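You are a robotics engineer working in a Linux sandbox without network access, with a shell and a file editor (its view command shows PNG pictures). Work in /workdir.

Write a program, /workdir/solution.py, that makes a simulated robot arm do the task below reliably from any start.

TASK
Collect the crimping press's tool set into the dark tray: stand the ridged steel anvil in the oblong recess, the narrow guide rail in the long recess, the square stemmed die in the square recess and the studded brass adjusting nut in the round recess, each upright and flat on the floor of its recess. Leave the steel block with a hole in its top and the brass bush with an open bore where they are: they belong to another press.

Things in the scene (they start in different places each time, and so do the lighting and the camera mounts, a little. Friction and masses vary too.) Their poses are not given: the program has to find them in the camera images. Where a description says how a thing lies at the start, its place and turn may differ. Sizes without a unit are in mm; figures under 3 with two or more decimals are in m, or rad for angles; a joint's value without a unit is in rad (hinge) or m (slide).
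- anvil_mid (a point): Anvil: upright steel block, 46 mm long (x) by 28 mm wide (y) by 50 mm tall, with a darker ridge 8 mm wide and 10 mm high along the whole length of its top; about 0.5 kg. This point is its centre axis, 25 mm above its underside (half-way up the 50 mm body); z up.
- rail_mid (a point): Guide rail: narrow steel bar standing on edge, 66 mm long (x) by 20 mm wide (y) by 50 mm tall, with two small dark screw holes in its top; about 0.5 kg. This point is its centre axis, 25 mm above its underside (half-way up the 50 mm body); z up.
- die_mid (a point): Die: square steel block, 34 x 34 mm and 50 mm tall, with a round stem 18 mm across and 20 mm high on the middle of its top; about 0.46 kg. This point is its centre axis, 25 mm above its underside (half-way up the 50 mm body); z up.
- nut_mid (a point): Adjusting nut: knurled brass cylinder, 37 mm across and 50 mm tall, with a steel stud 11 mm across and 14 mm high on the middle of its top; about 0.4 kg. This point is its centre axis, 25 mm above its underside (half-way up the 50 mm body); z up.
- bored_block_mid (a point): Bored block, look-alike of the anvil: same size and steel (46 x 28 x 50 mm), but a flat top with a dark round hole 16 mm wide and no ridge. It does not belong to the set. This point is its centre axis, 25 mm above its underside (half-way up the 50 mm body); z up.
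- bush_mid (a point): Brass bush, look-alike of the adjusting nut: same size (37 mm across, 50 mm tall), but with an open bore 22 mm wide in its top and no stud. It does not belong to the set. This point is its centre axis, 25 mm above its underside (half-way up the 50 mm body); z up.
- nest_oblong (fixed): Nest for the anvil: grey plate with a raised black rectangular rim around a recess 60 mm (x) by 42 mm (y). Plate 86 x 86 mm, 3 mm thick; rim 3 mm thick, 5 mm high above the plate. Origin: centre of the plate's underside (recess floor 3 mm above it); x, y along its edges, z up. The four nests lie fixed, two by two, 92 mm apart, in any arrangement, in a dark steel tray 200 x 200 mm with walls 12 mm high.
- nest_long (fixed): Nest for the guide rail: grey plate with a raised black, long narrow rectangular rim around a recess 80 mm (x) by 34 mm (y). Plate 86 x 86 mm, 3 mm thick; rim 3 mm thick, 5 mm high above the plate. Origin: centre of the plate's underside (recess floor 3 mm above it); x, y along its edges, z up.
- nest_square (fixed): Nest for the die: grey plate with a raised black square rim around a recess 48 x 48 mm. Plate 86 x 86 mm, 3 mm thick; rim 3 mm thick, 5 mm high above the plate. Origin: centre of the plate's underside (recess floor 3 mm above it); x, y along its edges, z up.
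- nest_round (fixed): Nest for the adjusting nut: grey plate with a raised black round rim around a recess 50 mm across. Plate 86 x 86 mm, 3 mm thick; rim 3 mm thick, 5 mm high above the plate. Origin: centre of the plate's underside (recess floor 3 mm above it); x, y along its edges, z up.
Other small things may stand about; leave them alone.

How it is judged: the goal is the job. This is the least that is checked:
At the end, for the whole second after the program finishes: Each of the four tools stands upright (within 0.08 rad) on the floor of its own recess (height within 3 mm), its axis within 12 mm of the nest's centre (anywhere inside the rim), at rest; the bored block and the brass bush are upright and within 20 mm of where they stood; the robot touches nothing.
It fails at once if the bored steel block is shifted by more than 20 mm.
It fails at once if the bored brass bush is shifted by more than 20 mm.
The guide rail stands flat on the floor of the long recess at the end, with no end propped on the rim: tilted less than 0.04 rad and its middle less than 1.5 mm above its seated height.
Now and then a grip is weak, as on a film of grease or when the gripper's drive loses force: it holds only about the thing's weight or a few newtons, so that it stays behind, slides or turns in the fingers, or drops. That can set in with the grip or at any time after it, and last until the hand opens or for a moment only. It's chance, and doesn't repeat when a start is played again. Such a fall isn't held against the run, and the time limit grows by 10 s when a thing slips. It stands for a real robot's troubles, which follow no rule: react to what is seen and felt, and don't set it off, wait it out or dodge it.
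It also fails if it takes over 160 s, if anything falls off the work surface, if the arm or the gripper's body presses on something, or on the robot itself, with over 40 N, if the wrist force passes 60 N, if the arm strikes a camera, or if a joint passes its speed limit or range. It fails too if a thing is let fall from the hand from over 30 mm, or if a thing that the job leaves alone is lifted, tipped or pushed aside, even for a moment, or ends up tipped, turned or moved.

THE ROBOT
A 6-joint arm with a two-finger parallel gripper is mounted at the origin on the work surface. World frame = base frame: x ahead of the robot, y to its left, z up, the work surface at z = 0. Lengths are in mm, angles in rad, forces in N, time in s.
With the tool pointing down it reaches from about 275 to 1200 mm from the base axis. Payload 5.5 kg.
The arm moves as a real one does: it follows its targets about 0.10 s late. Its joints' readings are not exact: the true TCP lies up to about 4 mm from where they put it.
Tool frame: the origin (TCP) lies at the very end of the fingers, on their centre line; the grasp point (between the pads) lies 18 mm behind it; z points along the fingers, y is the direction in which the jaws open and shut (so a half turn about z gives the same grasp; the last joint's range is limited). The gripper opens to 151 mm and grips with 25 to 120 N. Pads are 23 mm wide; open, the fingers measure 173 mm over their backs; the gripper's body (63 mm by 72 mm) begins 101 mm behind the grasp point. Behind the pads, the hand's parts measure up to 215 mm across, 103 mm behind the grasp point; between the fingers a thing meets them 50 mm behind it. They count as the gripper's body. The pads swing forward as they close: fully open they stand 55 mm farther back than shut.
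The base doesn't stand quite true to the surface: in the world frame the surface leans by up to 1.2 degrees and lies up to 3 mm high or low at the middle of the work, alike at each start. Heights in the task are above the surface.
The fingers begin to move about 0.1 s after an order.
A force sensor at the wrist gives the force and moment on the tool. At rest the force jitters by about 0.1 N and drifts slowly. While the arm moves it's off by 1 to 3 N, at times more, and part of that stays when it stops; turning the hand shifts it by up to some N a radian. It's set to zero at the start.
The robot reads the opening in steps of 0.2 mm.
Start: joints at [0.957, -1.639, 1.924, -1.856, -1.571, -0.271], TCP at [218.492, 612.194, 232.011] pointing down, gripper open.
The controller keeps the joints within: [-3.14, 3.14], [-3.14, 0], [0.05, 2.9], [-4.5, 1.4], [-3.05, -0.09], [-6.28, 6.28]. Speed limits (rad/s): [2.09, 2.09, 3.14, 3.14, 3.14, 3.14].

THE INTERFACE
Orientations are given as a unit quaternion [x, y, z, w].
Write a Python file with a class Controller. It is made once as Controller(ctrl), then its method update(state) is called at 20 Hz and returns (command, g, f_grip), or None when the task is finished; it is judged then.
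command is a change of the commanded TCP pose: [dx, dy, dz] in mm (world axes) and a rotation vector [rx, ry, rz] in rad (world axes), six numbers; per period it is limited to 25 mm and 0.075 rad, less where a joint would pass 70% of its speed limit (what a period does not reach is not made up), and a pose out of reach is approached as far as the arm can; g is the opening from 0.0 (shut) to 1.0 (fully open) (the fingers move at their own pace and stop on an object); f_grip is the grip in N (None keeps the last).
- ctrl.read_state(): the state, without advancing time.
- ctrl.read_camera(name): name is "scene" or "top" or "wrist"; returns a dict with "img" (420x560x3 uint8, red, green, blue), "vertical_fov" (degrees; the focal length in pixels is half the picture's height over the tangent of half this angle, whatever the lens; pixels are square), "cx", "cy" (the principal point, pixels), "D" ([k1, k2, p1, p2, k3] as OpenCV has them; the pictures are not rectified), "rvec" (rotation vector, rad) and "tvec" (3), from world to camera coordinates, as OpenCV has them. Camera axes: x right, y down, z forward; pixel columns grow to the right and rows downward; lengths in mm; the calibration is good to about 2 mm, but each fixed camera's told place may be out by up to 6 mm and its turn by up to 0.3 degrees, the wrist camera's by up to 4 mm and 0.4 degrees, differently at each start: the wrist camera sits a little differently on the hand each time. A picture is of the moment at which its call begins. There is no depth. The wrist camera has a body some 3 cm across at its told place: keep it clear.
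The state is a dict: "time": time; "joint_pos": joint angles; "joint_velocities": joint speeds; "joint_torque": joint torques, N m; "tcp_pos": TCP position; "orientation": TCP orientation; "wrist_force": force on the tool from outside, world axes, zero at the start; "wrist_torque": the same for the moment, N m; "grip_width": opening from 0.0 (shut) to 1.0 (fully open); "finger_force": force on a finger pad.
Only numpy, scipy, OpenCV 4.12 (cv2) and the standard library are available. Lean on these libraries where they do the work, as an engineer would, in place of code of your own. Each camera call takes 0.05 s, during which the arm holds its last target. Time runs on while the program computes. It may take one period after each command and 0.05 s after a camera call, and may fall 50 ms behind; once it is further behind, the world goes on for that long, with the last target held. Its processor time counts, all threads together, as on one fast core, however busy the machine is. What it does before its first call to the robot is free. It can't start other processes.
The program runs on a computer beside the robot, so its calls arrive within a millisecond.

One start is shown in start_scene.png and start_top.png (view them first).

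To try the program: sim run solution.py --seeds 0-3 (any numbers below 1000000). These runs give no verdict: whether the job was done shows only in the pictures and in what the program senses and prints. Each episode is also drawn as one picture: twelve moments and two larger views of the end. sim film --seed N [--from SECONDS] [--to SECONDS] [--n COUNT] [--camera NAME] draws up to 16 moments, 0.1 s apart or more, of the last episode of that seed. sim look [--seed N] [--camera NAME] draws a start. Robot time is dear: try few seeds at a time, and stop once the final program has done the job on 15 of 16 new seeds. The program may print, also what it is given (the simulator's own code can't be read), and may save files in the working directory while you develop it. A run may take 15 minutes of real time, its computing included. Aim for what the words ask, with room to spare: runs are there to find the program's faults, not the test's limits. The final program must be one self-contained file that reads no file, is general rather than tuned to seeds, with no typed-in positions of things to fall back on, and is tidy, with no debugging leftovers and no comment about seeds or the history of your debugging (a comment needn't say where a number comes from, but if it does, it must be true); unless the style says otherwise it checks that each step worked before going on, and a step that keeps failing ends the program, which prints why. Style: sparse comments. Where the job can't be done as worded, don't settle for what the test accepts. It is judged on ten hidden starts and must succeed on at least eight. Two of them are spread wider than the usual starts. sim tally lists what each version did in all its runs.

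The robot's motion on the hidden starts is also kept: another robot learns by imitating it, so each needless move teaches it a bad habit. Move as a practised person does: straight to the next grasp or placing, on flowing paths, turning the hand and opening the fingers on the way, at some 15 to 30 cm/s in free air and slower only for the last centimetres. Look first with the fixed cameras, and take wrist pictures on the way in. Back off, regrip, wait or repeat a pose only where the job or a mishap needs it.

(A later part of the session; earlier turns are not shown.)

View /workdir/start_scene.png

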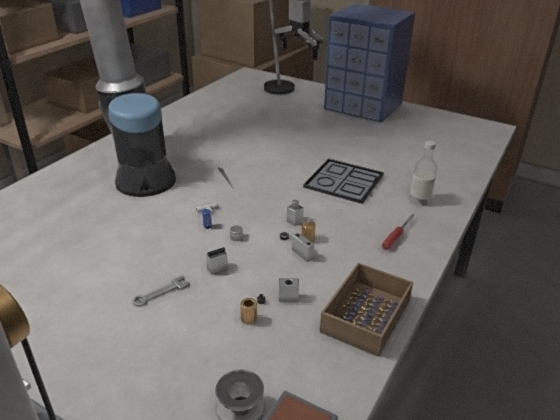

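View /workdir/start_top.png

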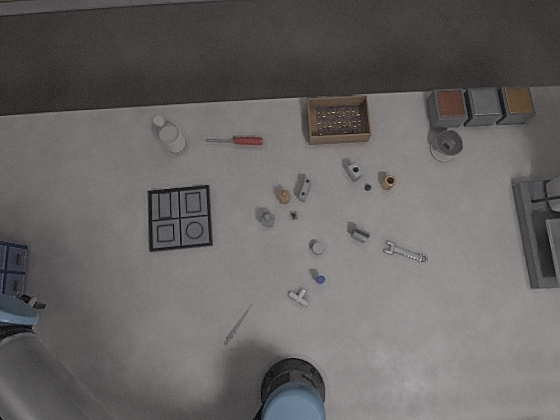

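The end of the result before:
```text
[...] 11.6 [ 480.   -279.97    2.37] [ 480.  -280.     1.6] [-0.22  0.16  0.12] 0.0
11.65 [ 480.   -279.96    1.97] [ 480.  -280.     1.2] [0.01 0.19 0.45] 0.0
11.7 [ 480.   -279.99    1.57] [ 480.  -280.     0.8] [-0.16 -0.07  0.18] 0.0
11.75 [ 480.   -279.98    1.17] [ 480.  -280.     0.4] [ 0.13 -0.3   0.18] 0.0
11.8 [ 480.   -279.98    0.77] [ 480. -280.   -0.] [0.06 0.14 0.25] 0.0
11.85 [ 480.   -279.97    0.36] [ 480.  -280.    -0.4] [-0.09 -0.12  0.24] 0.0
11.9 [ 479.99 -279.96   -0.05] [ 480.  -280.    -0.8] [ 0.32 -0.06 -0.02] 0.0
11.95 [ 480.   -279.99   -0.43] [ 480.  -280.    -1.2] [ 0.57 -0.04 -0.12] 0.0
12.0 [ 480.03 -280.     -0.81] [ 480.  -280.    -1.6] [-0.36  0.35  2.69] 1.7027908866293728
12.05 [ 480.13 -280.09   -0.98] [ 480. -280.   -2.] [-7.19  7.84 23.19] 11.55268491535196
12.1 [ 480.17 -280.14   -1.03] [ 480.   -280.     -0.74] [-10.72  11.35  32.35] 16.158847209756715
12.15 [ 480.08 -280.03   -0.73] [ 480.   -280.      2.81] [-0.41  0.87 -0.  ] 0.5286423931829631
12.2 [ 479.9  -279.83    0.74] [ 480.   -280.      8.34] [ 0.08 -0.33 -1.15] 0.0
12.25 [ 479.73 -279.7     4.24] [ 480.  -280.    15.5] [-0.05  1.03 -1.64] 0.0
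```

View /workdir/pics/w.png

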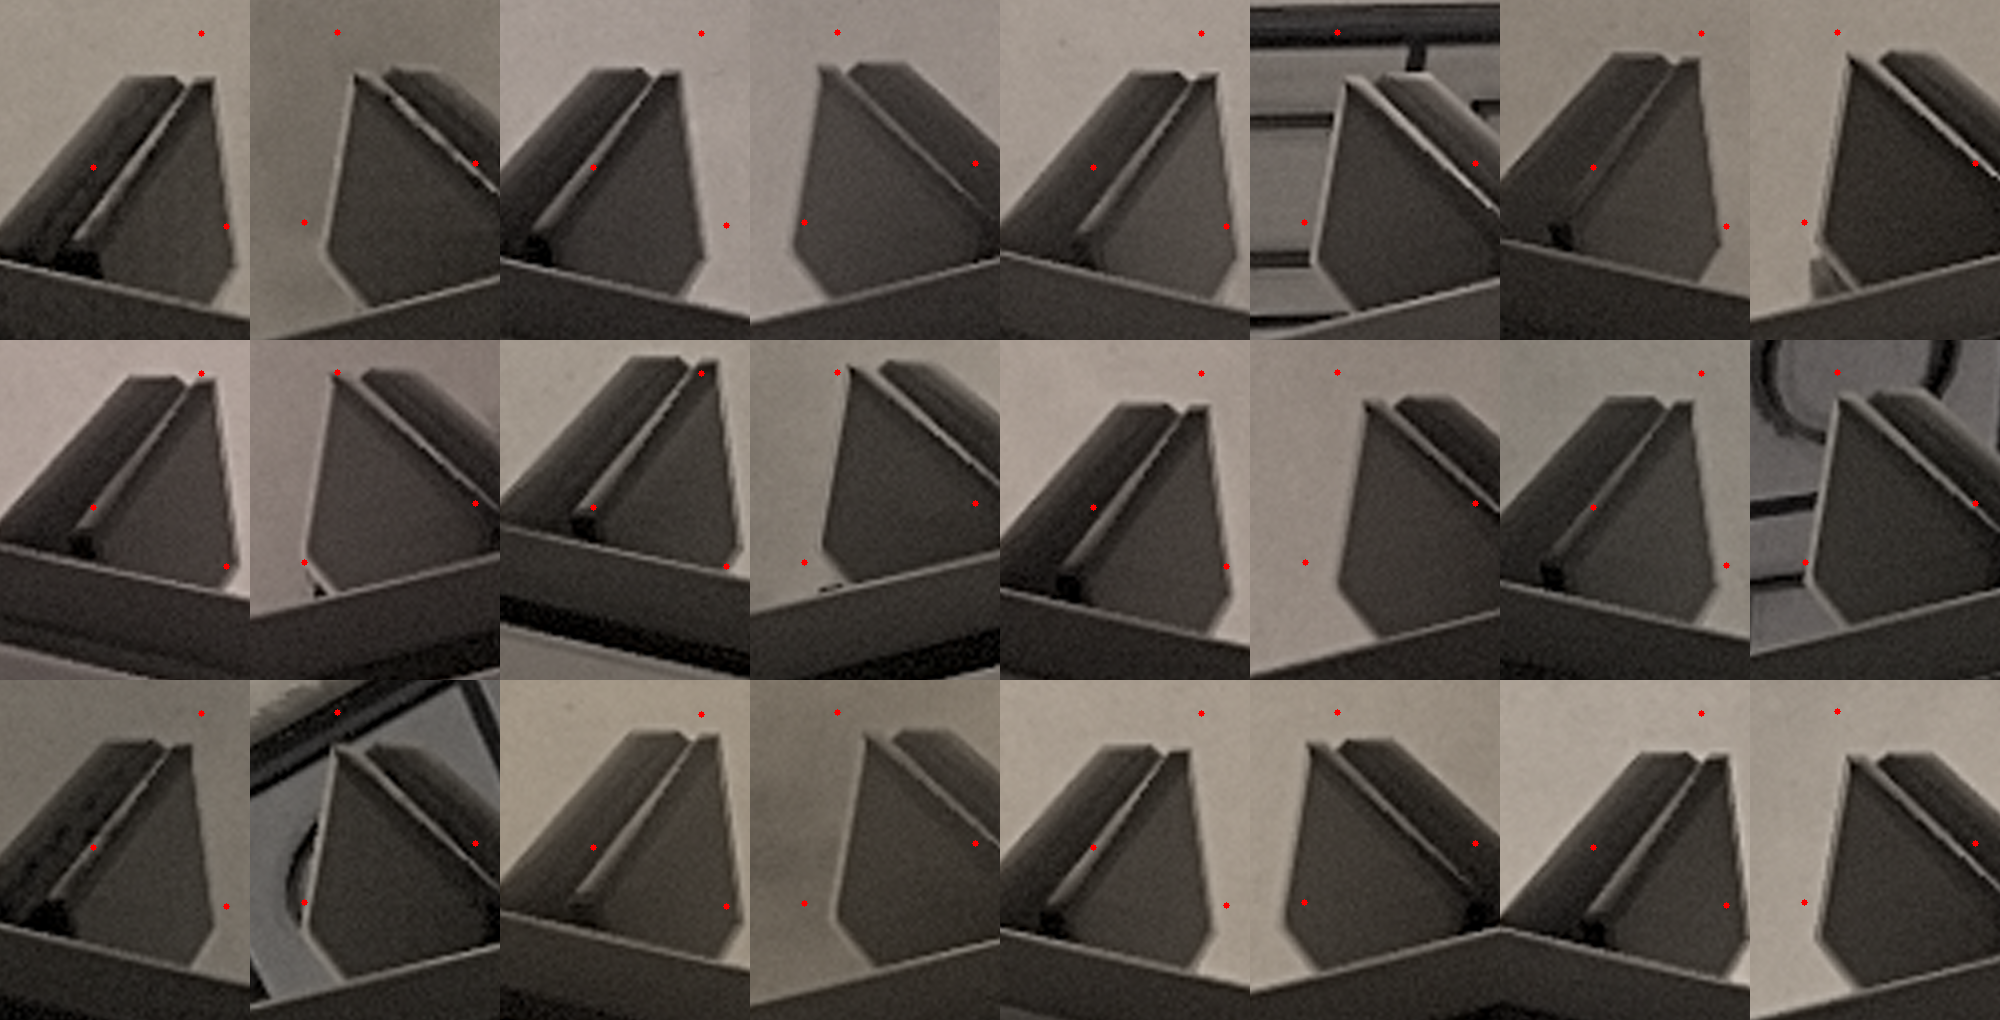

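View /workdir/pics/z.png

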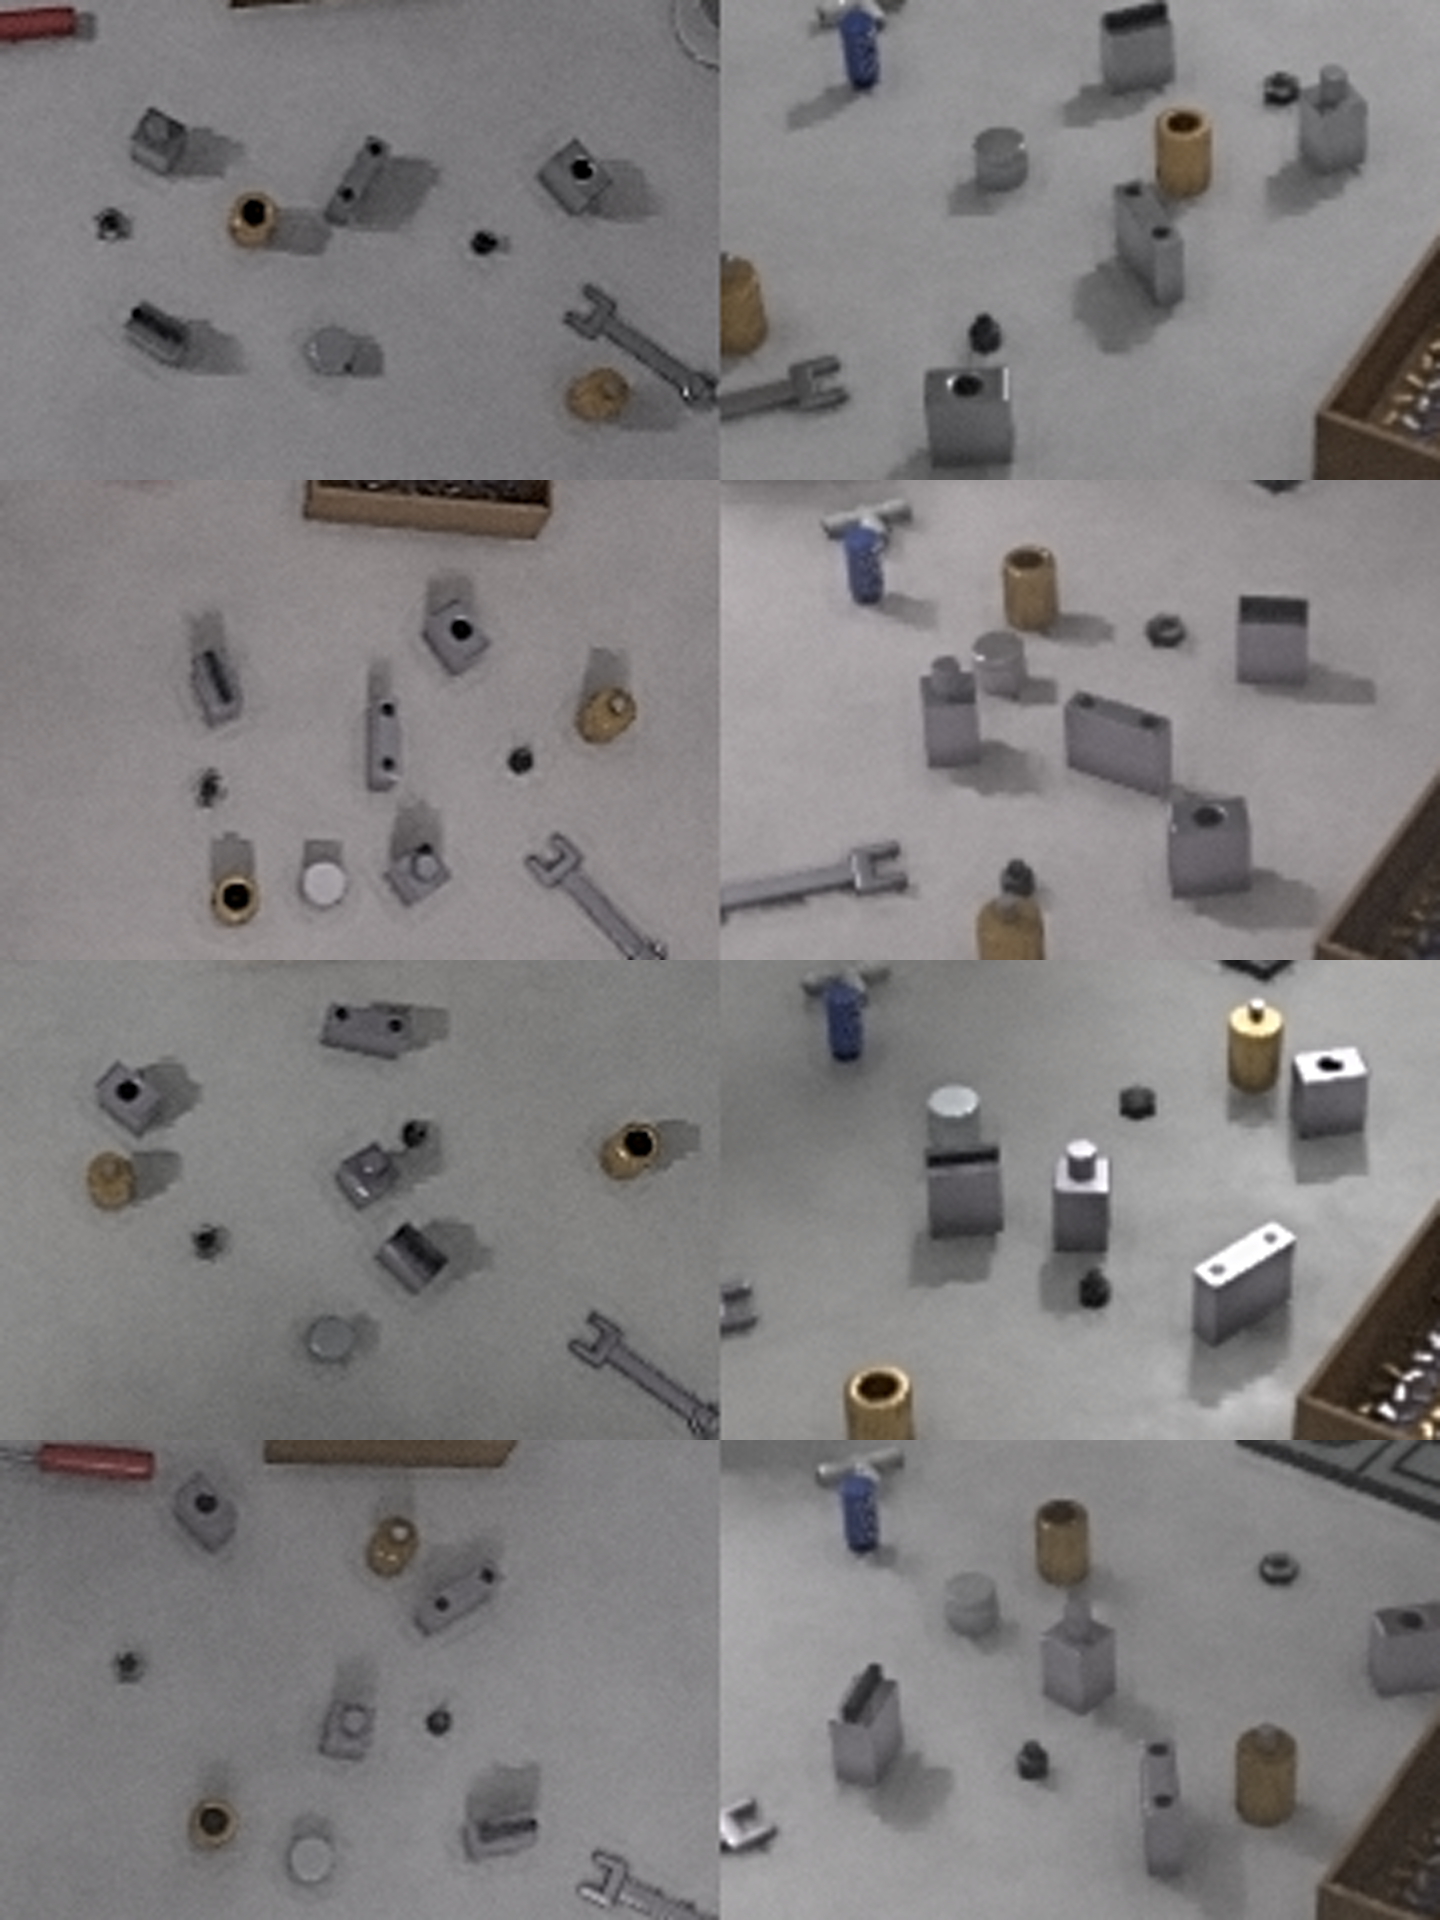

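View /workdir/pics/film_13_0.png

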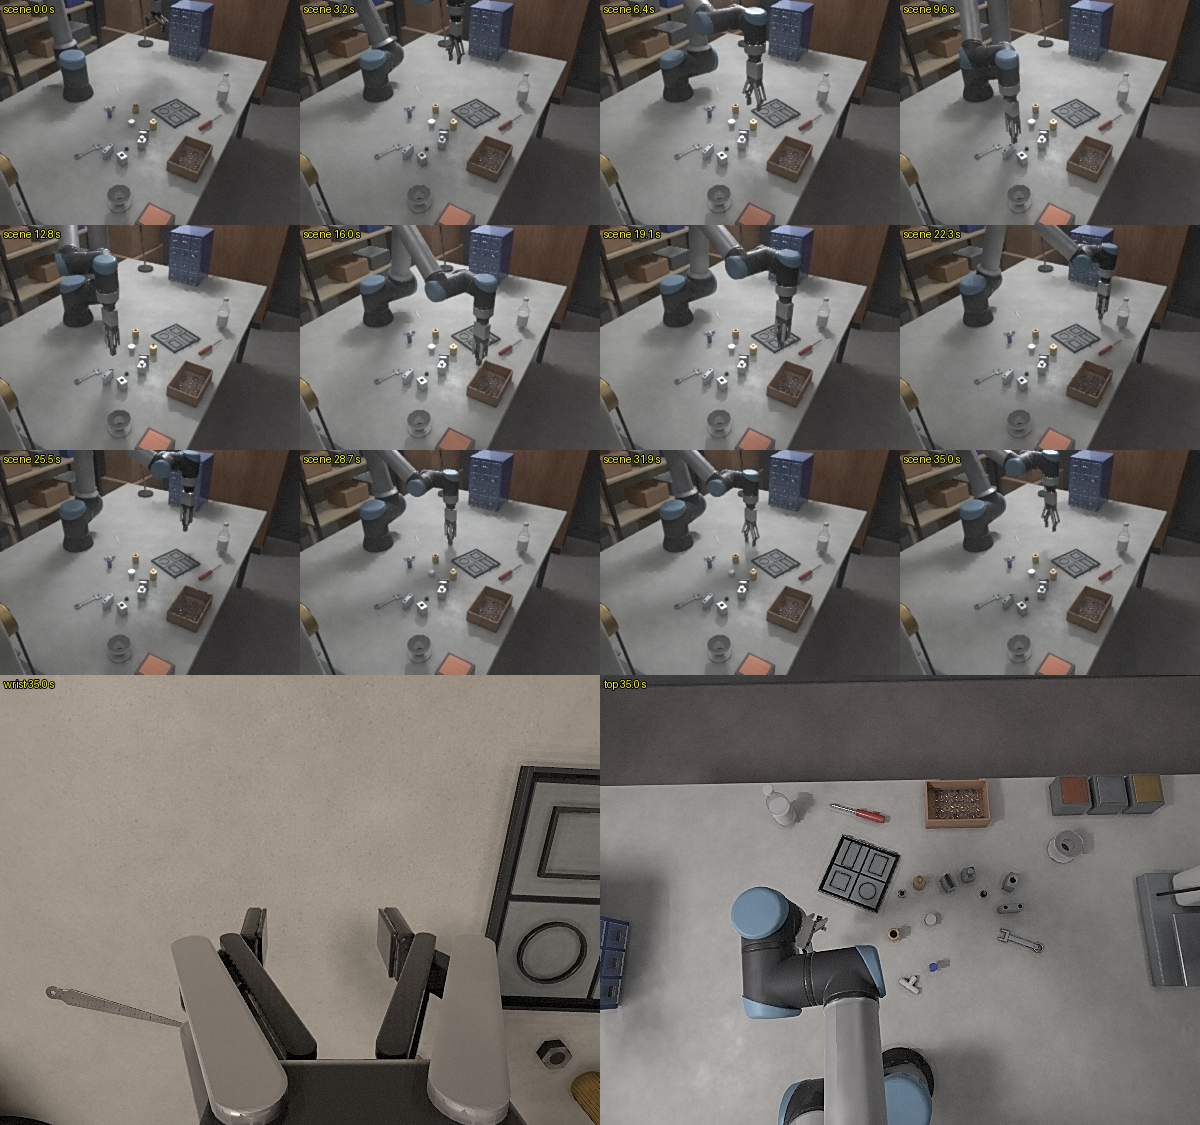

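```bash
cd /workdir; cat > dev/vis.py <<'E'
"""Collects the crimping press's four tools into their nests.

Parts and tray are found by matching their shapes to the fixed cameras' pictures and refined with
the wrist camera on the way in. Poses are in the table frame (z = 0 on the surface), in mm.
"""
from dataclasses import dataclass

import cv2
import numpy as np
from scipy import sparse
from scipy.optimize import linear_sum_assignment
from scipy.spatial.transform import Rotation

cv2.setNumThreads(1)

# The surface in the base frame, measured by touching it with the fingertips.
TABLE_ROT = Rotation.from_rotvec([0.0128, 0.0072, 0.0]).as_matrix()
TABLE_POS = np.array([0.0, 0.0, 6.35])
UP = np.array([0.0, 0.0, 1.0])
REACH = (280.0, 1000.0)
NEST_FLOOR = 5.0
FULL_OPEN = 151.0
EDGE_COS, EDGE_SIN, DARK, BRASS, SHADE = range(5)


class Failure(Exception):
    pass


def turn(angles, axis=UP):
    return Rotation.from_rotvec(np.multiply.outer(angles, axis)).as_matrix()


def span(half, step):
    return np.linspace(-half, half, 2 * round(half / step) + 1)


def grid(xs, ys, zs=0.0):
    return np.stack(np.meshgrid(xs, ys, zs, indexing="ij"), -1).reshape(-1, 3).astype(float)


def setback(opening):
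    """How far the fingertips stand behind the TCP; they swing on 79.3 mm links."""
    return 79.3 - np.sqrt(79.3 ** 2 - (opening / 2) ** 2)


@dataclass
class Pose:
    rot: np.ndarray
    pos: np.ndarray

    def __call__(self, points):
        return points @ self.rot.T + self.pos

    def __matmul__(self, other):
        return Pose(self.rot @ other.rot, self(other.pos))

    def inv(self):
        return Pose(self.rot.T, -self.pos @ self.rot)

    def shifted(self, by):
        return Pose(self.rot, self.pos + by)


TABLE = Pose(TABLE_ROT, TABLE_POS)


def outline(size, z, step=5.0):
    """Points and tangents round a rectangle (two sizes) or a circle (one)."""
    if len(size) == 1:
        frames = turn(np.linspace(0, 2 * np.pi, max(8, round(np.pi * size[0] / step)), endpoint=False))
        return frames[:, :, 0] * size[0] / 2 + z * UP, frames[:, :, 1]
    points, tangents = [], []
    for side, frame in enumerate(turn(np.arange(4) * np.pi / 2)):
        depth, length = size[side % 2], size[1 - side % 2]
        n = max(2, round(length / step))
        points.append(grid(depth / 2, ((np.arange(n) + 0.5) / n - 0.5) * length, z) @ frame.T)
        tangents.append(np.tile(frame[:, 1], (n, 1)))
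    return np.vstack(points), np.vstack(tangents)


def inside(size, points, margin=0.0):
    if len(size) == 1:
        return np.hypot(points[:, 0], points[:, 1]) <= size[0] / 2 + margin
    return (np.abs(points[:, :2]) <= np.array(size) / 2 + margin).all(1)


def blocked(solid, points, rays):
    """Which rays, cast from the points, pass through a box or cylinder."""
    size, low, high = solid
    slabs = [(2, low + 0.3, high - 0.3)]
    enter, leave = 0.0, 1.0
    if len(size) == 2:
        slabs += [(i, 0.3 - size[i] / 2, size[i] / 2 - 0.3) for i in (0, 1)]
    else:
        x, y, dx, dy = points[..., 0], points[..., 1], rays[..., 0], rays[..., 1]
        a, b = dx * dx + dy * dy + 1e-9, x * dx + y * dy
        root = np.sqrt(np.maximum(b * b - a * (x * x + y * y - (size[0] / 2 - 0.3) ** 2), 0))
        enter, leave = np.maximum((-b - root) / a, 0), (-b + root) / a
    for i, lo, hi in slabs:
        t0, t1 = ((bound - points[..., i]) / (rays[..., i] + 1e-9) for bound in (lo, hi))
        enter, leave = np.maximum(enter, np.minimum(t0, t1)), np.minimum(leave, np.maximum(t0, t1))
    return enter < leave


class Part:
    """A box or cylinder with a boss or holes on top; its origin is the middle of the body."""

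    def __init__(self, size, boss=None, holes=(), brass=False, dark_boss=False, half=25.0):
        self.size, self.half, self.round = size, half, len(size) == 1
        self.solids = [(size, -half, half)] + ([(boss[0], half, half + boss[1])] if boss else [])
        self.period = np.pi / 12 if self.round else np.pi / 2 if size[0] == size[1] else np.pi

        edges, self.flanks, hull = [], [], []
        for section, low, high in self.solids:
            levels = np.arange(low + 2.5, high, 5.0)
            edges += [outline(section, low), outline(section, high)]
            hull += [outline(section, z, 4.0)[0] for z in np.linspace(low, high, 4)]
            if len(section) == 2:
                posts = grid([-0.5, 0.5], [-0.5, 0.5], levels) * [*section, 1]
                edges.append((posts, np.tile(UP, (len(posts), 1))))
                hull.append(posts)
            else:
                self.flanks += list(grid([-section[0] / 2, section[0] / 2], 0, levels))
        self.flanks, self.hull = np.reshape(self.flanks, (-1, 3)), np.vstack(hull)

        face = grid(span(33, 3), span(18, 3), half)
        plain, dark = inside(size, face, -2), np.zeros(len(face), bool)
        for x, bore in holes:
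            points, tangents = outline((bore,), half)
            edges.append((points + [x, 0, 0], tangents))
            dark |= inside((bore,), face - [x, 0, 0], -1.5)
            plain &= ~inside((bore,), face - [x, 0, 0], 2)
        if boss:
            plain &= ~inside(boss[0], face, 2)
        if dark_boss:
            dark = inside(boss[0], face, -1)
            face[dark, 2] += boss[1]
        self.points, self.tangents = (np.vstack(column) for column in zip(*edges))
        skin = np.vstack([face[plain][::4], outline(size, 0.0, 10.0)[0]])
        self.patches = [(face[plain][::3], DARK, -0.3), (skin, BRASS, 0.15 if brass else -0.5)]
        if dark.any():
            self.patches.append((face[dark][::1 + dark.sum() // 20], DARK, 0.1 if dark_boss else 0.25))
        self.bias = -0.12 * brass - 0.15 * bool(holes) - 0.04 * dark_boss

    def template(self, view, rots, pos):
        """Pixels, cues and weights that add up to the score of each orientation."""
        n = len(rots)
        eye = (view.eye - pos) @ rots
        across = np.cross(UP, eye)
        across /= np.linalg.norm(across, axis=1, keepdims=True)
        flanks = across[:, None] * self.flanks[:, :1] + self.flanks[:, 2:] * UP
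        groups = [self.points, flanks] + [patch[0] for patch in self.patches]
        points = np.concatenate([np.broadcast_to(g, (n, *g.shape[-2:])) for g in groups], 1)
        placed = points @ rots.transpose(0, 2, 1) + pos
        pixels = view.project(placed)
        seen, rays = np.ones(points.shape[:2], bool), eye[:, None] - points
        for solid in self.solids:
            seen &= ~blocked(solid, points, rays)
        shown = seen & view.shows(pixels)

        def share(cut):
            count = np.maximum(shown[:, cut].sum(1), 0.6 * seen[:, cut].sum(1) + 1)
            return shown[:, cut] / count[:, None]

        tangents = np.vstack([self.tangents, np.tile(UP, (len(self.flanks), 1))])
        cut = slice(0, len(tangents))
        along = view.project(placed[:, cut] + tangents @ rots.transpose(0, 2, 1)) - pixels[:, cut]
        double, weight = 2 * np.arctan2(along[..., 1], along[..., 0]), share(cut)
        terms = [(pixels[:, cut], EDGE_COS, -weight * np.cos(double)),
                 (pixels[:, cut], EDGE_SIN, -weight * np.sin(double))]
        for patch, cue, gain in self.patches:
            cut = slice(cut.stop, cut.stop + len(patch))
            terms.append((pixels[:, cut], cue, gain * share(cut)))
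        return terms


class Pattern:
    """Pairs of points of which the first should look darker than the second."""
    bias = 0.0

    def __init__(self, pairs):
        self.dark, self.light = (np.vstack(column) for column in zip(*pairs))

    def template(self, view, rots, pos):
        dark, light = (view.project(p @ rots.transpose(0, 2, 1) + pos) for p in (self.dark, self.light))
        shown = view.shows(dark) & view.shows(light)
        weight = shown / np.maximum(shown.sum(1, keepdims=True), 0.25 * len(self.dark))
        return [(dark, SHADE, -weight), (light, SHADE, weight)]


def band(size, z, gap, z_beside, pose=Pose(np.eye(3), np.zeros(3))):
    """Pattern pairs for a dark band with lighter ground on either side."""
    points, tangents = outline(size, z, 7.0)
    return [(pose(points), pose(points + side * np.cross(tangents, UP) + (z_beside - z) * UP))
            for side in (-gap, gap)]


def rim(name, pose):
    return band([s + 3 for s in RECESSES[name]], 3.0, 4.5, 2.0, pose)


def tray_frame():
    pairs = band((195, 195), 7.0, 9.0, 5.0)
    for frame in turn(np.array([0, np.pi / 2])):
        seam = grid(span(84, 7), 0, NEST_FLOOR) @ frame.T
        pairs += [(seam, seam + side * frame[:, 1]) for side in (-5.5, 5.5)]
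    return pairs


PARTS = {
    "anvil": Part((46, 28), boss=((46, 8), 10), dark_boss=True),
    "rail": Part((66, 20), holes=((-22, 8), (22, 8))),
    "die": Part((34, 34), boss=((18,), 20)),
    "nut": Part((37,), boss=((11,), 14), brass=True),
    "bored block": Part((46, 28), holes=((0, 16),)),
    "bush": Part((37,), holes=((0, 22),), brass=True),
}
PUCK = Part((34,), half=16.0)  # stands in for grey clutter, which colour cannot tell from shadow
RECESSES = {"anvil": (60, 42), "rail": (80, 34), "die": (48, 48), "nut": (50,)}


class View:
    """A calibrated picture, reduced to the cues that templates are scored on."""

    def __init__(self, shot, mount=None, hidden=(), shrink=1):
        image = shot["img"]
        if shrink > 1:
            image = cv2.resize(image, None, fx=1 / shrink, fy=1 / shrink, interpolation=cv2.INTER_AREA)
        self.rows, self.cols = image.shape[:2]
        self.focal = self.rows / 2 / np.tan(np.radians(shot["vertical_fov"]) / 2)
        self.centre = (np.array([shot["cx"], shot["cy"]]) + 0.5) / shrink - 0.5
        self.lens = np.asarray(shot["D"], float)
        self.camera = Pose(Rotation.from_rotvec(shot["rvec"]).as_matrix(), np.asarray(shot["tvec"])) @ TABLE
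        if mount:
            self.camera = mount @ self.camera
        self.clear = np.ones(image.shape[:2], np.uint8)
        for corners in hidden:
            cv2.fillConvexPoly(self.clear, cv2.convexHull(np.int32(self.project(corners))), 0)

        to_log = np.log(np.arange(256, dtype=np.float32) + 12)
        log = cv2.GaussianBlur(cv2.LUT(image, to_log), (0, 0), 0.7)
        if mount:
            sample = image[::8, ::8][self.clear[::8, ::8] > 0]
            ratio = cv2.subtract(log, (*np.log(np.percentile(sample, 80, axis=0) + 12), 0))
        else:
            bare = cv2.LUT(cv2.medianBlur(np.ascontiguousarray(image[1::4, 1::4]), 19), to_log)
            ratio = log - cv2.resize(bare, (self.cols, self.rows))
        mixing = np.float32([[1 / 3, 1 / 3, 1 / 3], [1, 0, -1]])
        self.shade, self.warmth = cv2.split(cv2.transform(ratio, mixing))
        self.warmth = cv2.GaussianBlur(self.warmth, (0, 0), 0.8)

        cos = sin = energy = 0
        for plane, gain in ((self.shade, 1 / 8), (self.warmth, 1 / 16)):
            gx, gy = (cv2.Sobel(plane, -1, *order, scale=gain) for order in ((1, 0), (0, 1)))
            cos, sin, energy = cos + gx * gx - gy * gy, sin + 2 * gx * gy, energy + gx * gx + gy * gy
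        scale = self.clear / (0.5 * energy + 0.5 * cv2.blur(energy, (5, 5)) + 0.02 ** 2)
        self.cues = np.stack([
            cv2.GaussianBlur(cos * scale, (0, 0), 0.7), cv2.GaussianBlur(sin * scale, (0, 0), 0.7),
            np.clip((-0.5 - self.shade) / 0.5, 0, 1), np.clip((self.warmth - 0.15) / 0.3, 0, 1),
            np.maximum(self.shade, -1.1)]).ravel()

    @property
    def eye(self):
        return self.camera.inv().pos

    def shift(self, by):
        """Moves the camera, and so all that it sees."""
        self.camera = self.camera.shifted(-self.camera.rot @ by)

    def project(self, points):
        # Written out because cv2.projectPoints also builds a Jacobian, which is too slow here.
        local = self.camera(points)
        x, y = local[..., 0] / local[..., 2], local[..., 1] / local[..., 2]
        k1, k2, p1, p2, k3 = self.lens
        r2 = np.minimum(x * x + y * y, 1.5)
        gain = 1 + r2 * (k1 + r2 * (k2 + r2 * k3)) + 2 * (p1 * y + p2 * x)
        return np.stack([x * gain + p2 * r2, y * gain + p1 * r2], -1) * self.focal + self.centre

    def locate(self, pixels, z):
        matrix = np.array([[self.focal, 0, self.centre[0]], [0, self.focal, self.centre[1]], [0, 0, 1]])
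        flat = cv2.undistortPoints(np.float64(pixels).reshape(-1, 1, 2), matrix, self.lens)[:, 0]
        rays = np.c_[flat, np.ones(len(flat))] @ self.camera.rot
        return self.eye + rays * (z - self.eye[2]) / rays[:, 2:]

    def sample(self, plane, pixels):
        u, v = np.rint(pixels[..., 0]).astype(int), np.rint(pixels[..., 1]).astype(int)
        within = (u >= 0) & (u < self.cols) & (v >= 0) & (v < self.rows)
        return plane.take(v * self.cols + u, mode="clip") * within

    def shows(self, pixels):
        return self.sample(self.clear, pixels) > 0

    def score(self, model, rots, places):
        """How well the model matches at each orientation (rows) and nearby place (columns)."""
        middle = places.mean(0)
        terms = model.template(self, rots, middle)
        stride = np.array([1, self.cols])
        index = np.hstack([np.rint(px) @ stride + cue * self.rows * self.cols for px, cue, _ in terms])
        weight = np.hstack([term[2] for term in terms]).astype(np.float32)
        used = np.nonzero(weight)
        taps, column = np.unique(index[used].astype(int), return_inverse=True)
        kernel = sparse.csr_matrix((weight[used], (used[0], column)), (len(rots), len(taps)))
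        shifts = (np.rint(self.project(places) - self.project(middle)) @ stride).astype(int)
        return kernel @ self.cues.take(taps[:, None] + shifts, mode="clip") + model.bias


def fit(views, model, pose, stages, plane=np.eye(3)):
    """Coarse-to-fine search in a plane; a stage is (reach, step, angle reach, angle step)."""
    for reach, step, swing, swing_step in stages:
        rots = turn(span(swing, swing_step), plane[:, 2]) @ pose.rot
        places = pose.pos + grid(span(reach, step), span(reach, step)) @ plane.T
        scores = sum(view.score(model, rots, places) for view in views) / len(views)
        i, j = np.unravel_index(scores.argmax(), scores.shape)
        pose = Pose(rots[i], places[j])
    return float(scores[i, j]), pose


def best(fits):
    return max(fits, key=lambda found: found[0], default=(-np.inf, None))


def find_tray(top):
    """The tray's pose and, in its frame, the middle of the floor of each tool's recess."""
    dark = cv2.morphologyEx(np.uint8(top.shade < -0.45), cv2.MORPH_CLOSE, np.ones((3, 3)))
    frame, fits = Pattern(tray_frame()), []
    for contour in cv2.findContours(dark, cv2.RETR_LIST, cv2.CHAIN_APPROX_SIMPLE)[0]:
        if not 1500 < cv2.contourArea(contour) < 9000:
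            continue
        blob = cv2.drawContours(np.zeros_like(dark), [contour], 0, 1, -1)
        blob = cv2.morphologyEx(blob, cv2.MORPH_OPEN, cv2.getStructuringElement(cv2.MORPH_ELLIPSE, (25, 25)))
        if blob.any():
            middle, sides, angle = cv2.minAreaRect(np.float32(top.locate(cv2.findNonZero(blob), 8.0)[:, :2]))
            if 170 < min(sides) and max(sides) < 235:
                guess = Pose(turn(np.radians(angle)), np.array([*middle, 0.0]))
                fits.append(fit([top], frame, guess, [(14, 2, 0.12, 0.02), (3, 1, 0.02, 0.005)]))
    score, tray = best(fits)
    if score < 0.15:
        raise Failure("the tray is not in view")

    cells = grid([-46, 46], [-46, 46], NEST_FLOOR)
    ways = turn(np.array([0, np.pi / 2]))
    scores = np.array([[[fit([top], Pattern(rim(name, Pose(way, cell))), tray, [(2, 2, 0, 1)])[0]
                         for way in ways] for cell in cells] for name in RECESSES])
    chosen = linear_sum_assignment(scores.max(2), maximize=True)[1]
    return tray, {name: Pose(ways[scores[i, j].argmax()], cells[j])
                  for (i, name), j in zip(enumerate(RECESSES), chosen)}


def unusual(view):
    """Pixels that differ from the bare surface, shadows included."""
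    mask = np.uint8((np.abs(view.shade) > 0.09) | (np.abs(view.warmth) > 0.15))
    return cv2.morphologyEx(mask, cv2.MORPH_CLOSE, np.ones((3, 3)))


def work_area(step, tray):
    places = grid(np.arange(150, REACH[1], step), span(700, step))
    radius = np.hypot(places[:, 0], places[:, 1])
    return places[(radius > REACH[0]) & (radius < REACH[1]) & ~inside((212, 212), tray.inv()(places))]


def tiles(places, width):
    keys = np.floor(places[:, :2] / width) @ [1, 1000]
    return [places[keys == key] for key in np.unique(keys)]


def peaks(places, scores, count, spacing):
    scores, found = scores.copy(), []
    while len(found) < count and np.isfinite(scores).any():
        found.append(scores.argmax())
        scores[np.linalg.norm(places - places[found[-1]], axis=1) < spacing] = -np.inf
    return found


def find_parts(views, tray):
    """Poses of the six upright parts, and of the grey clutter of about their size."""
    places = work_area(3.5, tray)
    for view in views:
        busy = np.float32(unusual(view))
        pixels = view.project(places + 25 * UP)
        places = places[view.sample(cv2.blur(busy, (11, 11)), pixels) > 0.35]
    groups = tiles(places, 150)
    places, models = np.vstack(groups), [*PARTS.values(), PUCK]
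    yaws = [turn(np.arange(0, model.period - 0.01, np.pi / 12)) for model in models]
    maps = [np.hstack([sum(view.score(model, rots, group + model.half * UP) for view in views)
                       for group in groups]) / len(views) for model, rots in zip(models, yaws)]
    tops = np.array([scores.max(0) for scores in maps])

    sites = peaks(places, tops.max(0), 12, 35)
    table, poses = np.zeros((len(models), len(sites))), {}
    for j, site in enumerate(sites):
        near = np.flatnonzero(np.linalg.norm(places - places[site], axis=1) < 18)
        for i, model in enumerate(models):
            k = near[tops[i, near].argmax()]
            if tops[i, k] > 0.7 * tops[:, site].max():
                guess = Pose(yaws[i][maps[i][:, k].argmax()], places[k] + model.half * UP)
                swing = 0 if model.round else 0.2
                table[i, j], poses[i, j] = fit(views, model, guess, [(4, 1, swing, 0.05)])
    rivalry = np.maximum(table[-1] - table[:-1], 0)
    chosen = linear_sum_assignment(table[:-1] - rivalry, maximize=True)[1]
    DEBUG.update(table=table, n=len(places), g=len(groups))
    for i, name in enumerate(PARTS):
        if table[i, chosen[i]] < 0.2:
            raise Failure(f"the {name} is not in view")
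    return ({name: poses[i, chosen[i]] for i, name in enumerate(PARTS)},
            [poses[len(PARTS), j] for j in range(len(sites)) if j not in chosen and table[-1, j] > 0.27])


def find_clutter(views, tray, parts, pucks):
    """Points on everything else, carved from both fixed views: (surely solid, perhaps shadow)."""
    top = views[0]
    masks = [unusual(view) for view in views]
    known = np.zeros_like(masks[0])
    for name, pose in parts.items():
        cv2.fillConvexPoly(known, cv2.convexHull(np.int32(np.rint(top.project(pose(PARTS[name].hull))))), 1)
    masks[0][cv2.dilate(known, np.ones((5, 5))) > 0] = 0
    vivid = (top.shade < -0.6) | (np.abs(top.warmth) > 0.25)
    column, points = work_area(4.0, tray), []
    for z in np.arange(4, 240, 8.0):
        for view, mask in zip(views, masks):
            column = column[view.sample(mask, view.project(column + z * UP)) > 0]
        points.append(column + z * UP)
    points = np.vstack(points)
    sure = top.sample(vivid, top.project(points))
    return np.vstack([points[sure]] + [pose(PUCK.hull) for pose in pucks]), points[~sure]


def hand_outline(hand, opening):
    """Convex pieces of the hand that block the wrist camera's view."""
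    gap, tip = opening / 2, -setback(opening)
    pad = grid([-13, 13], [gap - 1, gap + 12], [tip + 1, tip - 40])
    link = np.vstack([grid([-12, 20], [gap + 1, gap + 30], tip - 36), grid([-12, 24], [8, 44], -125)])
    body = grid([-32, 22], [-45, 45], [-118, -135])
    return [hand(piece * [1, side, 1]) for piece in (pad, link) for side in (-1, 1)] + [hand(body)]


def find_mount(shot, hand, opening):
    """Correction to the wrist camera's told pose, from where it sees the open pads."""
    told = Pose(np.eye(3), np.zeros(3))
    view = View(shot, told)
    gap, tip = opening / 2, -setback(opening)
    borders = [(grid(span(10, 2), gap, tip), [0, -0.7, 0]),
               (grid(11.5, gap + np.array([1, 1.5, 2, 6, 7, 8, 9]), tip), [0.7, 0, 0]),
               (grid(-11.5, gap, tip - np.arange(1, 7)), [-0.5, -0.5, 0])]
    pads = Pattern([((points - out) * [1, side, 1], (points + out) * [1, side, 1])
                    for points, out in borders for side in (-1, 1)])
    tips = Pose(np.eye(3), tip * UP)
    pads = Pattern([(tips.inv()(pads.dark), tips.inv()(pads.light))])
    score, seen = fit([view], pads, hand @ tips, [(8, 0.4, 0.012, 0.004), (1, 0.2, 0.004, 0.002)], hand.rot)
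    DEBUG.update(mount=(score, (hand @ tips).inv() @ seen))
    if score < 0.15:
        return told
    return view.camera @ seen @ (hand @ tips).inv() @ view.camera.inv()


DEBUG = {}
E
cat > dev/t1.py <<'E'
import sys,pickle,time; sys.path.insert(0,'/workdir/dev')
from vis import *
np.set_printoptions(precision=2,suppress=True,linewidth=200)
def dots(im,uv,s,c):
    for u in uv: cv2.circle(im,tuple(np.int32(np.rint((u+.5)*s-.5)).tolist()),1,c,-1)
ims=[]
COL=[(0,0,255),(0,255,0),(255,0,0),(0,255,255),(255,0,255),(255,255,0)]
for k in range(12):
    d=pickle.load(open(f'/workdir/data/s{k}.pkl','rb')); t=time.process_time()
    top,sc=View(d['top'][0]),View(d['scene'][0])
    tray,nests=find_tray(top)
    pat=Pattern(tray_frame()+[p for n in nests for p in rim(n,nests[n])])
    s1,tray=fit([top],pat,tray,[(3,1,.02,.005)])
    s2,t2=fit([sc],pat,tray,[(30,2,0,1),(3,1,0,1)]); sc.shift(tray.pos-t2.pos)
    t1=time.process_time()
    parts,pucks=find_parts([top,sc],tray); t2_=time.process_time()
    a,b=find_clutter([top,sc],tray,parts,pucks)
    st=d['st'];hand=TABLE.inv()@Pose(Rotation.from_quat(st['orientation']).as_matrix(),st['tcp_pos'])
    find_mount(d['wrist'][0],hand,151)
    T=DEBUG['table']
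    print(k,'t %.2f %.2f %.2f'%(t1-t,t2_-t1,time.process_time()-t2_),'tray %.2f %.2f'%(s1,s2),tray.pos-t2.pos,DEBUG['n'],DEBUG['g'],len(pucks),len(a),len(b),'mount %.2f'%DEBUG['mount'][0],DEBUG['mount'][1].pos,round(DEBUG['mount'][1].rot[1,0],3))
    print('   best',T.max(1),'2nd site',np.sort(T,1)[:,-2],'2nd class',np.sort(T,0)[-2][T.argmax(1)])
    im=cv2.resize(d['top'][0]['img'][:,:,::-1],None,fx=2.2,fy=2.2,interpolation=cv2.INTER_CUBIC)
    for (n,p),c in zip(parts.items(),COL):
        dots(im,top.project(p(outline(PARTS[n].size,25)[0])),2.2,c)
        if n in nests: dots(im,top.project((tray@nests[n])(outline(RECESSES[n],3)[0])),2.2,c)
    dots(im,top.project(a[a[:,2]>15][::5]),2.2,(255,255,255))
    ims.append(im[260:680,300:960])
cv2.imwrite('/workdir/pics/w.png',np.vstack([np.hstack(ims[i*3:i*3+3]) for i in range(4)]))
E
OPENBLAS_NUM_THREADS=1 python3 dev/t1.py
```

View /workdir/pics/w.png

```text
0 t 1.76 2.80 0.08 tray 0.48 0.23 [ 14. -17.   0.] 11663 32 5 7262 43579 mount 0.41 [-5.4  0.2  0. ] -0.0
   best [0.36 0.31 0.44 0.58 0.39 0.57 0.58] 2nd site [0.28 0.   0.33 0.4  0.26 0.44 0.39] 2nd class [0.   0.26 0.33 0.44 0.39 0.4  0.  ]
1 t 0.12 2.43 0.08 tray 0.43 0.22 [-7.  6.  0.] 13104 32 3 7748 56473 mount 0.47 [-4. -3.  0.] -0.004
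   best [0.61 0.37 0.53 0.61 0.62 0.73 0.59] 2nd site [0.27 0.   0.26 0.   0.57 0.52 0.41] 2nd class [0.57 0.26 0.41 0.52 0.   0.   0.  ]
2 t 0.13 1.82 0.08 tray 0.41 0.20 [ 14. -13.   0.] 11096 35 4 14878 35983 mount 0.38 [-5.2  2.   0. ] 0.01
   best [0.4  0.22 0.38 0.46 0.51 0.5  0.45] 2nd site [0.26 0.   0.26 0.   0.36 0.46 0.38] 2nd class [0.36 0.25 0.38 0.46 0.   0.   0.  ]
3 t 0.11 1.31 0.07 tray 0.47 0.24 [1. 1. 0.] 10341 30 5 12050 29546 mount 0.39 [-3. -1.  0.] -0.0
   best [0.54 0.64 0.41 0.55 0.67 0.65 0.65] 2nd site [0.29 0.   0.27 0.   0.   0.57 0.35] 2nd class [0.   0.   0.34 0.55 0.   0.   0.  ]
Traceback (most recent call last):
  File "/workdir/dev/t1.py", line 16, in <module>
    parts,pucks=find_parts([top,sc],tray); t2_=time.process_time()
                ~~~~~~~~~~^^^^^^^^^^^^^^^
  File "/workdir/dev/vis.py", line 404, in find_parts
    raise Failure(f"the {name} is not in view")
vis.Failure: the rail is not in view
```

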